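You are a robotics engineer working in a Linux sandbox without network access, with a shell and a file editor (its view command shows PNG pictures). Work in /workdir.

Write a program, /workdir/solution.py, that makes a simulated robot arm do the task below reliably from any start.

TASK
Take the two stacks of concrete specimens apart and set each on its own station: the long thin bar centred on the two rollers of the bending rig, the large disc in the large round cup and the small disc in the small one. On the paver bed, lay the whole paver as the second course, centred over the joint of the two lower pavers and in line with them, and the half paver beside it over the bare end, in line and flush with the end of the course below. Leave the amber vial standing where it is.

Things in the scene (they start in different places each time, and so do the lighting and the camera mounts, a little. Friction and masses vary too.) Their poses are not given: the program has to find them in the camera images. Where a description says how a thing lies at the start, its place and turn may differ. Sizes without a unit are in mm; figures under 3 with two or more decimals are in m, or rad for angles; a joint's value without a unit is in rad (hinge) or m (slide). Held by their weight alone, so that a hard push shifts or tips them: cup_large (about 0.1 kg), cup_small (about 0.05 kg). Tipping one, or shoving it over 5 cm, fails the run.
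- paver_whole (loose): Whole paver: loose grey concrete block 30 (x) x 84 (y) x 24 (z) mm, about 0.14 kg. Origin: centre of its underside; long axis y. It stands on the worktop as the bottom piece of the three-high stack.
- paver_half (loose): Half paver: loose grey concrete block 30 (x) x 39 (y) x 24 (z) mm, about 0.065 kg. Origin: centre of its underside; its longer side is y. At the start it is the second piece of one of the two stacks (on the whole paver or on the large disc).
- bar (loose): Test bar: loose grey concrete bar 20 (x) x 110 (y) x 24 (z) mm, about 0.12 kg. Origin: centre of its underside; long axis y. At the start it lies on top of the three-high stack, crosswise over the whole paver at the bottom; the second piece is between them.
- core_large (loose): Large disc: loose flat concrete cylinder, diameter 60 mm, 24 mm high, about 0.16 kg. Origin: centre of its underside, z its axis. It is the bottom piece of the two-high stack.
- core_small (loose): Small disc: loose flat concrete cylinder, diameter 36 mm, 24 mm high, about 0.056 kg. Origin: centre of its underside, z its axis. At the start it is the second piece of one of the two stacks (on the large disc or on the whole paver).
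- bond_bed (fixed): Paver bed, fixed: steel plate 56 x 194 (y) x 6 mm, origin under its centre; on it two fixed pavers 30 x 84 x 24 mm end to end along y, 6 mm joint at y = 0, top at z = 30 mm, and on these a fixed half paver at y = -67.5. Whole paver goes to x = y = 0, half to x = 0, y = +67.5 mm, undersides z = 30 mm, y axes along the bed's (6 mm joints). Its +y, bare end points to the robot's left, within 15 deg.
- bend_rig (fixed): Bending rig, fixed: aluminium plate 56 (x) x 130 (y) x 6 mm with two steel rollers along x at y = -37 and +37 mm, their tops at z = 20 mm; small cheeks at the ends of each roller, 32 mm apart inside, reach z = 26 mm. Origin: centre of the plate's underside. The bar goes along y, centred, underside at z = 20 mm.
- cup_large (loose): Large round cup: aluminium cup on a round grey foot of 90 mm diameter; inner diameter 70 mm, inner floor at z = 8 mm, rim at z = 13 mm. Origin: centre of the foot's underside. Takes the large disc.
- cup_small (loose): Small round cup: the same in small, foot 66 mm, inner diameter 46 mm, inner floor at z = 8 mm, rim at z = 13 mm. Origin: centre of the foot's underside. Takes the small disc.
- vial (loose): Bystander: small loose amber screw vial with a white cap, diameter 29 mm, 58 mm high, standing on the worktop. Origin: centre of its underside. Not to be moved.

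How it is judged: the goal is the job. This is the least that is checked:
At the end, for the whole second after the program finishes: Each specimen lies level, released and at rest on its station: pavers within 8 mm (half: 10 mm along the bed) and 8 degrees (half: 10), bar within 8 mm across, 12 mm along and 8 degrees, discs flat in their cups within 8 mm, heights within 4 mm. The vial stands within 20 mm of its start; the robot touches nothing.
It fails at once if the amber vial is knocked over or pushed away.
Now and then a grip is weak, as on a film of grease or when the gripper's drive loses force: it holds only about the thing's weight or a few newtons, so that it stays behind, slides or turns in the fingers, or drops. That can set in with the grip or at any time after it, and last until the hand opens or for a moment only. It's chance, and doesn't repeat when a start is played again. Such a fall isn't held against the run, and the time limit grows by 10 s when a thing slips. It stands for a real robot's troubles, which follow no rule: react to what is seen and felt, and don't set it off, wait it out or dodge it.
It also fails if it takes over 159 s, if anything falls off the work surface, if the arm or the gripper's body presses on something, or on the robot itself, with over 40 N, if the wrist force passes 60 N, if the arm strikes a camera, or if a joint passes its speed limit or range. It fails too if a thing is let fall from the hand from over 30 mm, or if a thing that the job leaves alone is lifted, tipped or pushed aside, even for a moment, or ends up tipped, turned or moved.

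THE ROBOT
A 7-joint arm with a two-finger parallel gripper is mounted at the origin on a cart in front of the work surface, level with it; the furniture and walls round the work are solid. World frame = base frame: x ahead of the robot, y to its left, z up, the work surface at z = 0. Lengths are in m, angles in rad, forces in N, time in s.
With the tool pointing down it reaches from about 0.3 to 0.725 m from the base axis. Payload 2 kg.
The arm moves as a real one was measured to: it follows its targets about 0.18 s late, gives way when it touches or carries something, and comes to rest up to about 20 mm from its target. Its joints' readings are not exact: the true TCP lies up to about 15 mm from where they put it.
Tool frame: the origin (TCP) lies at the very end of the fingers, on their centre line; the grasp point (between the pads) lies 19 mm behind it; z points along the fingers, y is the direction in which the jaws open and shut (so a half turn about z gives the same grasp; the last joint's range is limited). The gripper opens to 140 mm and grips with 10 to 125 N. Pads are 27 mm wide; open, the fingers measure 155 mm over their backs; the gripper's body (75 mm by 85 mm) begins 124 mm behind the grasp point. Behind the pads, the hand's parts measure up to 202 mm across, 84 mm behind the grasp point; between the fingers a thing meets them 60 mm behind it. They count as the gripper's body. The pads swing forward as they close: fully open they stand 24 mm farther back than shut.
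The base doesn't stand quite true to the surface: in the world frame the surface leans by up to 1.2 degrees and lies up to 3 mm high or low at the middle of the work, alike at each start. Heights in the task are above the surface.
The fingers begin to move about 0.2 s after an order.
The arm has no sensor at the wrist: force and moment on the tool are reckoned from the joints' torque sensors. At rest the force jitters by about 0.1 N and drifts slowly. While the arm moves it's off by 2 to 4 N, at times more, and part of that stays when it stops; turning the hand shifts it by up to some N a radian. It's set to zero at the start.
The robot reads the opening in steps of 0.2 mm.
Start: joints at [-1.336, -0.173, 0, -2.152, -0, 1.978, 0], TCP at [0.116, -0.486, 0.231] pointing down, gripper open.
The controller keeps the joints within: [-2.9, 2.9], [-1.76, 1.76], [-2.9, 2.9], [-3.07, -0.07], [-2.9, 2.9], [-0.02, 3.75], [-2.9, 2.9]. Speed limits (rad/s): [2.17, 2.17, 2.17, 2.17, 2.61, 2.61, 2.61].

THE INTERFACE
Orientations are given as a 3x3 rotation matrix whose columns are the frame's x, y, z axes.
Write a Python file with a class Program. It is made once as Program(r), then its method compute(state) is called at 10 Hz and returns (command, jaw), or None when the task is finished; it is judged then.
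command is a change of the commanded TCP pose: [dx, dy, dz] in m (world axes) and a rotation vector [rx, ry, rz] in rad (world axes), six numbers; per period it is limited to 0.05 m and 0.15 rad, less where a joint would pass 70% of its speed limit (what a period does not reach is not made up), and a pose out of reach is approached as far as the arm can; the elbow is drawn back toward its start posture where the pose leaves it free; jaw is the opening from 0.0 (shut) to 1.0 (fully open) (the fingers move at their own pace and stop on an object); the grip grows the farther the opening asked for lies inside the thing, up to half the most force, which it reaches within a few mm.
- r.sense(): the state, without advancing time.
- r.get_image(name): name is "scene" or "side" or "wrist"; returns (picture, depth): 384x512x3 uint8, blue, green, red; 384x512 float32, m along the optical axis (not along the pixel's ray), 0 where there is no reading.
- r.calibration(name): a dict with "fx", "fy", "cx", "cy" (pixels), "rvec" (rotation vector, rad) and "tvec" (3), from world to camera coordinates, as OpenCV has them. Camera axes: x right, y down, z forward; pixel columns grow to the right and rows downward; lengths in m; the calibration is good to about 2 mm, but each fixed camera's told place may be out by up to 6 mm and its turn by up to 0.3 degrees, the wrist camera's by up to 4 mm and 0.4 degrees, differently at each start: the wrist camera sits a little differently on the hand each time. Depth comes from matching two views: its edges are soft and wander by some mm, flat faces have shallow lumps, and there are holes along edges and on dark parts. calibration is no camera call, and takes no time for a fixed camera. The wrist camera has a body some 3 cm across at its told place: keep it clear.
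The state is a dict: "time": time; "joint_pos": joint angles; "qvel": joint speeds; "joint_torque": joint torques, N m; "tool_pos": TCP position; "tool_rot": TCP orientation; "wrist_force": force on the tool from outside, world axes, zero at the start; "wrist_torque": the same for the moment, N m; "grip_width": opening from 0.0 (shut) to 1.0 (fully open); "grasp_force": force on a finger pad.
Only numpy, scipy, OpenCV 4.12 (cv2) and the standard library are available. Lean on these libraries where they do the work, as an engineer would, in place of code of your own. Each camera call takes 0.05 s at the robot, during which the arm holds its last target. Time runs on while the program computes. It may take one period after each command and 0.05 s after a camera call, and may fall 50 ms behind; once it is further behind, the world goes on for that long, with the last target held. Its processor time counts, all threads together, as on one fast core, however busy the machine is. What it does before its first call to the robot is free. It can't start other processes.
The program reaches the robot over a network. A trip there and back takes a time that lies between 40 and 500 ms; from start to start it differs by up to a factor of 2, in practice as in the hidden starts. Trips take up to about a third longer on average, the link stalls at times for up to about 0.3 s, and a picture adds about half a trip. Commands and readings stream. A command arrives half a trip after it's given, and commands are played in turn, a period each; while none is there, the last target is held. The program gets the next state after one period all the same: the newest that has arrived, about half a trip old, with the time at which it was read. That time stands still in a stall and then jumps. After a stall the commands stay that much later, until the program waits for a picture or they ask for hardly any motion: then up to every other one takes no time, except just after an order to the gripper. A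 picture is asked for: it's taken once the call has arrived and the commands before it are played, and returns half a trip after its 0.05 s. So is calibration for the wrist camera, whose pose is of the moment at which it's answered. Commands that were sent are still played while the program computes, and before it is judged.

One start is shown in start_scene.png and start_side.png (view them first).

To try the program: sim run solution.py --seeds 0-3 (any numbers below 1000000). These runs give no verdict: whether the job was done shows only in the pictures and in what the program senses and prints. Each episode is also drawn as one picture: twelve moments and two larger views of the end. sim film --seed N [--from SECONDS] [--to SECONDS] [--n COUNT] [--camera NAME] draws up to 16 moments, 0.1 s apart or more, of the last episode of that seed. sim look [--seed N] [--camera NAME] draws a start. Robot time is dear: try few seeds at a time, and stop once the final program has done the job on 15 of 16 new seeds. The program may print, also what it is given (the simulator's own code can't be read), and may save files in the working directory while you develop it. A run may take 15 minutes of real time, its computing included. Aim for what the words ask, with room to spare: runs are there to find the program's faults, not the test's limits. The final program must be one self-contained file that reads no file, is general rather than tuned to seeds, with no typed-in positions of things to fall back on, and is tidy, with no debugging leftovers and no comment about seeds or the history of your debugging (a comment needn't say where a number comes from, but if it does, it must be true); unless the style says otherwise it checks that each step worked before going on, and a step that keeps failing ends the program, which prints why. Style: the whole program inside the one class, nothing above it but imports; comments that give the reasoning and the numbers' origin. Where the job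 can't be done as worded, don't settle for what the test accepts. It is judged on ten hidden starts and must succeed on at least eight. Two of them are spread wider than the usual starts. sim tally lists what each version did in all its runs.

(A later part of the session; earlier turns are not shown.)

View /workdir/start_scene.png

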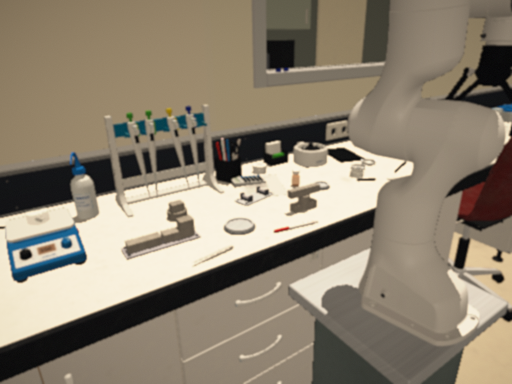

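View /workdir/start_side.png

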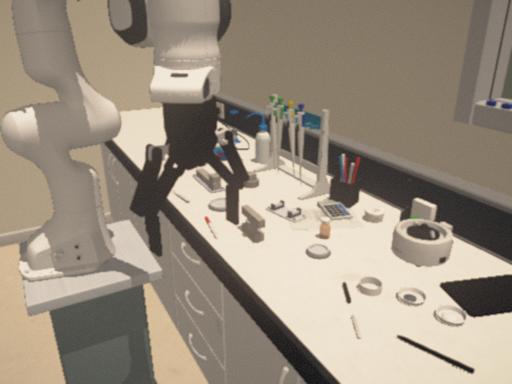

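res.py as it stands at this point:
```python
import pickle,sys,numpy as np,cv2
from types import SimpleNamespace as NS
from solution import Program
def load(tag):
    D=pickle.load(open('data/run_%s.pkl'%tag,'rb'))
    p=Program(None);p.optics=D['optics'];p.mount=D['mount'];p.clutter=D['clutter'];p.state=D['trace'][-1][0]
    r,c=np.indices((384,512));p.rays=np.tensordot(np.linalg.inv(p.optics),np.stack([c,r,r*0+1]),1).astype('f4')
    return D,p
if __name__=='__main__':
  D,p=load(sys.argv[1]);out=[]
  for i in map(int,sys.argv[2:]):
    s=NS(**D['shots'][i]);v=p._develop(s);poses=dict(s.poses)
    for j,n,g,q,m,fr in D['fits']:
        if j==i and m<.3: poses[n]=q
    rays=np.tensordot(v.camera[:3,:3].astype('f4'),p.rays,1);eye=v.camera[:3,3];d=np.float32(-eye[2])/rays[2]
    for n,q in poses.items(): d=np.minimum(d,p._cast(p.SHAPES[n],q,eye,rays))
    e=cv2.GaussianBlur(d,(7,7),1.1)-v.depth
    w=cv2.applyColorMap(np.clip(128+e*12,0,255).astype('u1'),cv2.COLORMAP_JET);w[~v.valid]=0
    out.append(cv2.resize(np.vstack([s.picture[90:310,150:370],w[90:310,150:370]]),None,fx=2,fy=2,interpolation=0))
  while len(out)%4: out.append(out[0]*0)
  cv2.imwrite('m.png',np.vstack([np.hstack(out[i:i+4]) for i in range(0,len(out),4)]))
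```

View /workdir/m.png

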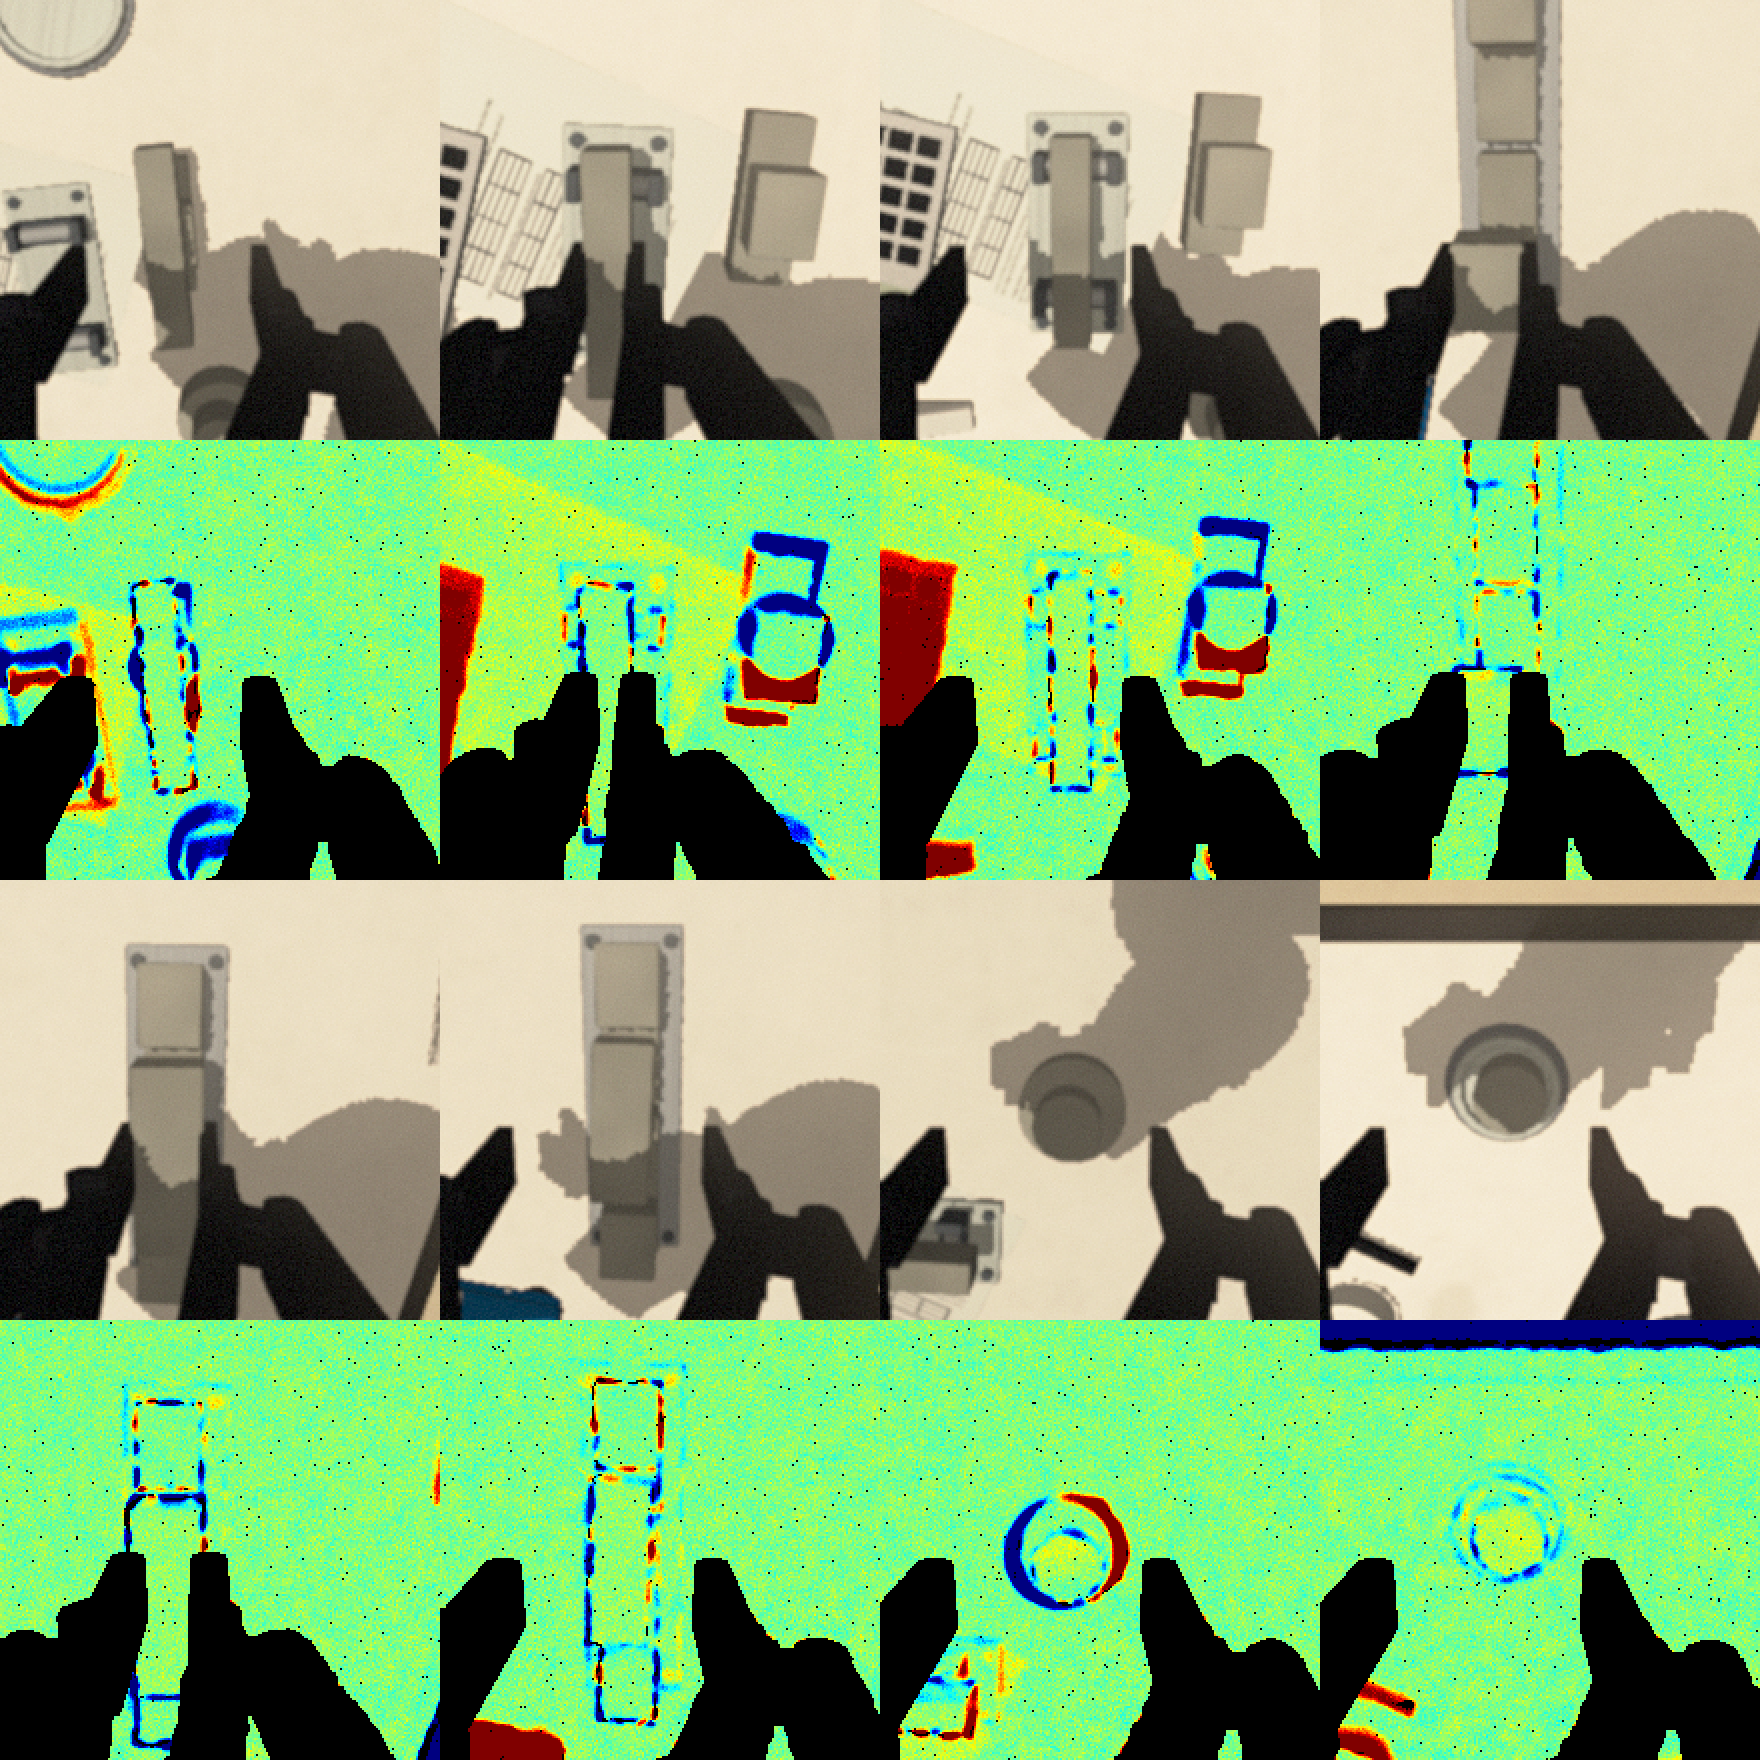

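```bash
cd /workdir; cat > idn.py <<'E'
import pickle,sys,numpy as np,cv2
from scipy.spatial.transform import Rotation as Ro
np.set_printoptions(precision=3,suppress=True,linewidth=250)
D=pickle.load(open('data/run_%s.pkl'%sys.argv[1],'rb'));tr=D['trace']
DH=[(0,333,0),(0,0,-1),(0,316,1),(82.5,0,1),(-82.5,384,-1),(0,0,1),(88,0,1)]
def fk(q):
    T=np.eye(4);Z=[];O=[]
    for (a,d,al),t in zip(DH,q):
        A=np.eye(4);A[:3,:3]=Ro.from_euler('XZ',[al*np.pi/2,t]).as_matrix();A[:3,3]=np.array([a,0,0])+A[:3,2]*d
        T=T@A;Z.append(T[:3,2]);O.append(T[:3,3])
    return T,np.array(Z),np.array(O)
for k in (0,200,500):
    st=tr[k][0];T,Z,O=fk(st['joint_pos']);print(T[:3,:3].T@(st['tool_pos']*1000-T[:3,3]),Ro.from_matrix(T[:3,:3].T@st['tool_rot']).as_rotvec())
rows=[]
for k in range(6,len(tr)):
    st=tr[k][0];ts=[tr[j][0]['time'] for j in range(k-5,k+1)]
    if ts[-1]-ts[0]>.58 or ts[-1]-ts[0]<.44: continue
    T,Z,O=fk(st['joint_pos']);p=st['tool_pos']*1000
    J=np.vstack([np.cross(Z,p-O).T,Z.T]);E=[]
    for lag in (2,3,4,5):
        S=tr[k-lag][2];e=np.r_[S[:3,3]-p,Ro.from_matrix(S[:3,:3]@st['tool_rot'].T).as_rotvec()];E.append(np.linalg.pinv(J)@e)
    rows.append((st['qvel'],np.array(E)))
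V=np.array([r[0] for r in rows]);E=np.array([r[1] for r in rows])
ims=[]
for j in range(7):
    for l in range(4):
        m=(abs(V[:,j])>.015)&(abs(V[:,j])<.5);A=np.c_[np.sign(V[m,j]),V[m,j],np.ones(m.sum())];c=np.linalg.lstsq(A,E[m,l,j],rcond=None)[0]
        print(j+1,l+2,c*[1000,1,1000],'%.1f'%(1000*(E[m,l,j]-A@c).std()))
    im=np.full((400,400,3),255,'u1');im[200]=im[:,200]=180
    for v,e in zip(V[:,j],E[:,1,j]): cv2.circle(im,(int(200+v*1000),int(200-e*4000)),1,(0,0,0),-1)
    ims.append(im)
cv2.imwrite('m.png',np.vstack([np.hstack(ims[:4]),np.hstack(ims[4:]+[im*0])]))
E
python3 idn.py 252618
```

View /workdir/m.png

```text
[  0.     -0.    350.866] [ 0.  0. -0.]
[  0.      0.    350.866] [-0.  0.  0.]
[  0.     -0.    350.866] [0. 0. 0.]
1 2 [-4.542  0.186 -2.599] 13.3
1 3 [-1.472  0.109 -1.616] 7.8
1 4 [ 1.943  0.025 -0.671] 4.8
1 5 [ 5.409 -0.062  0.18 ] 5.2
2 2 [16.636  0.276 -8.487] 25.7
2 3 [14.498  0.207 -6.144] 15.6
2 4 [12.775  0.124 -4.548] 9.9
2 5 [11.981  0.025 -4.351] 10.6
3 2 [-10.673   0.293   3.3  ] 11.8
3 3 [-5.685  0.17   1.927] 7.5
3 4 [-0.866  0.046  0.504] 4.1
3 5 [ 3.696 -0.076 -0.935] 6.0
4 2 [17.613  0.298  2.991] 30.3
4 3 [16.857  0.214  4.258] 15.8
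4 4 [16.448  0.12   4.663] 10.4
4 5 [17.12   0.008  4.082] 13.8
5 2 [16.329  0.254 -6.281] 9.7
5 3 [16.924  0.163 -6.123] 7.7
5 4 [17.157  0.06  -5.673] 6.7
5 5 [16.757 -0.054 -5.152] 6.2
6 2 [20.186  0.223 -5.506] 20.4
6 3 [20.526  0.151 -6.95 ] 12.1
6 4 [20.153  0.065 -7.26 ] 7.9
6 5 [19.483 -0.041 -6.829] 9.1
7 2 [24.492  0.23   3.251] 20.1
7 3 [26.276  0.136  3.794] 11.0
7 4 [27.65   0.037  4.01 ] 8.2
7 5 [27.33  -0.068  3.844] 8.1
```

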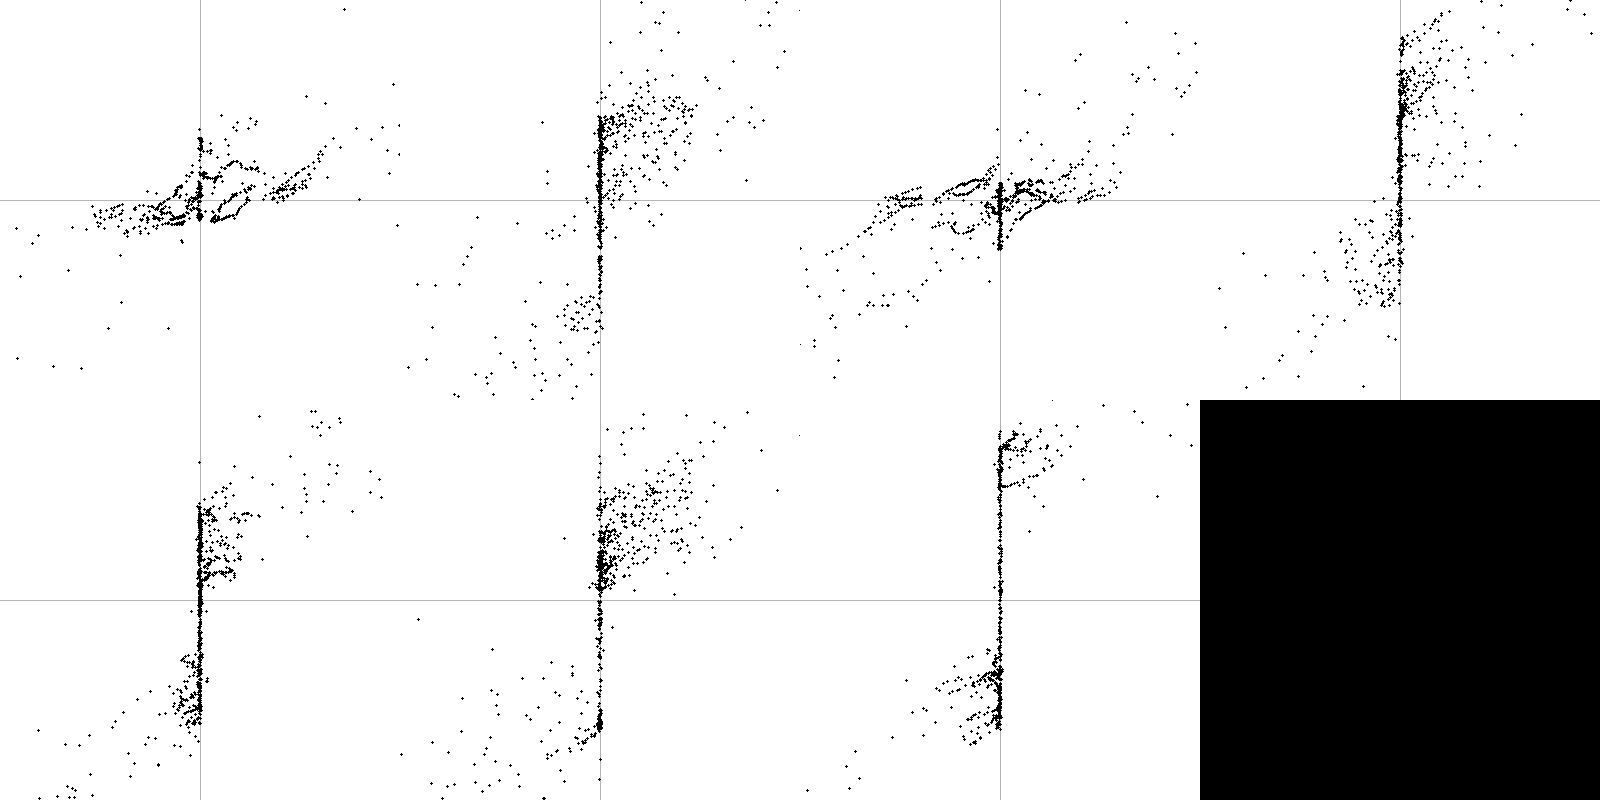

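```bash
cd /workdir; cat > ov.py <<'E'
import sys,numpy as np,cv2
from res import *
D,p=load(sys.argv[1]);out=[]
for i in map(int,sys.argv[2:]):
    s=NS(**D['shots'][i]);v=p._develop(s)
    im=cv2.resize(s.picture,None,fx=4,fy=4,interpolation=cv2.INTER_CUBIC)
    for j,n,g,q,m,fr in D['fits']:
        if j==i and m<.3:
            for sh in p.SHAPES[n]:
                P=p._outline([sh],q);P=P[P[:,2]>P[:,2].mean()]
                cv2.polylines(im,[np.rint(cv2.convexHull((p._project(v.camera,P)+.5)*4-.5)).astype('i4')],True,(0,0,255) if n in p.GOALS else (255,0,0),1)
    out.append(im[360:1200,800:1240])
cv2.imwrite('m.png',np.hstack(out))
E
python3 ov.py 252618 9 11 12 14
cat > tune.py <<'E'
import sys,numpy as np,cv2,time,solution
from res import *
np.set_printoptions(precision=1,suppress=True,linewidth=250)
D,p=load(sys.argv[1]);V={}
ls=solution.least_squares;S0=dict(p.SHAPES)
for loss,fs,shr in(('soft_l1',2,0),('cauchy',1.5,0),('soft_l1',2,1),('cauchy',1.5,1),('cauchy',2.5,1),('cauchy',2,1.6)):
    solution.least_squares=lambda *a,**k:ls(*a,**dict(k,loss=loss,f_scale=fs))
    p.SHAPES={n:[(k,c,(s[0]-shr,s[1]-shr*(k=='box'),s[2])) for k,c,s in sh] if n in p.GOALS else sh for n,sh in S0.items()}
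    o=[];t=time.process_time()
    for j,n,g,q,m,fr in D['fits']:
        if m<.3 and n in p.GOALS and len(fr)>4:
            s=D['shots'][j];v=V.setdefault(j,p._develop(NS(**s)))
            g[:3,:3]=p._swing(g[:3,2],(0,0,np.sign(g[2,2])))@g[:3,:3]
            q,m=p._fit(v,n,g,fr,{k:x for k,x in s['poses'].items() if k!=n and not(j==6 and k=='core_small')});o.append((np.degrees(p._lean(q)),q[2,3]%1000,m,np.degrees(np.arctan2(q[1,0],q[0,0]))%180))
    o=np.array(o);print(loss,fs,shr,'%.1f'%(time.process_time()-t),'lean',o[:,0],'mis %.3f'%o[:,2].mean());print('    z',o[:,1],'\n    yaw',o[:,3])
E
python3 tune.py 252618
```

View /workdir/m.png

```text
soft_l1 2 0 1.1 lean [0.3 1.2 0.9 1.  1.  0.4 1.8 0.5 5.5 4.6 4.5 5.1 2.5 1.2] mis 0.079
    z [59.4 31.4 35.2 35.4 41.8 11.5 41.4 41.8 35.1 35.  35.2 34.9 18.9 11.1] 
    yaw [177.  178.3 176.2 176.6   7.8 175.8   8.4   9.2 179.9  63.4  63.5  63.5  90.    0. ]
cauchy 1.5 0 1.4 lean [3.5 0.7 0.  0.3 0.9 0.3 0.2 0.8 2.2 2.8 2.8 1.5 1.  0.3] mis 0.098
    z [59.5 31.6 35.5 35.6 41.8 11.6 41.6 41.8 35.5 35.4 35.4 35.3 19.5 11.5] 
    yaw [175.8 178.4 175.9 176.3   8.1 175.5   9.9   9.6 180.   63.5  63.5  63.5  90.    0. ]
soft_l1 2 1 1.9 lean [3.7 3.6 1.3 2.1 1.2 3.4 1.2 1.5 3.4 3.6 2.  1.7 1.9 0.3] mis 0.062
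    z [59.8 31.7 35.8 36.  42.1 11.8 41.9 42.  35.6 35.7 35.6 35.4 19.7 11.5] 
    yaw [176.9 178.4 175.9 176.9   8.5 175.7   8.7   9.5 180.   63.4  63.5  63.5  90.    0. ]
cauchy 1.5 1 1.2 lean [6.3 4.  1.3 0.7 1.2 2.3 1.8 0.8 1.3 1.  1.9 1.1 0.9 0.2] mis 0.074
    z [59.5 31.8 35.7 35.8 41.9 11.8 41.8 41.9 35.7 35.7 35.8 35.5 19.8 11.7] 
    yaw [175.9 178.5 175.6 176.6   9.2 175.5   9.1   9.6 180.   63.5  63.5  63.5  90.  180. ]
cauchy 2.5 1 1.1 lean [4.6 3.6 1.3 1.4 1.4 3.  0.3 0.9 1.6 1.2 1.4 0.4 1.1 0.3] mis 0.068
    z [59.7 31.8 35.8 35.9 42.  11.8 41.8 41.9 35.6 35.6 35.7 35.5 19.7 11.6] 
    yaw [176.6 178.4 175.6 176.7   9.  175.6   8.3   9.5 180.   63.5  63.5  63.5  90.    0. ]
cauchy 2 1.6 1.4 lean [7.1 5.6 2.5 0.8 2.7 4.2 1.8 2.5 1.2 2.1 2.7 0.8 0.9 0.3] mis 0.076
    z [59.7 31.8 35.9 36.1 42.1 11.9 41.8 42.1 35.9 35.9 35.9 35.8 20.  11.8] 
    yaw [176.4 178.5 176.2 177.    8.8 175.5   9.2  10.  180.   63.4  63.5  63.5  90.    0. ]
```

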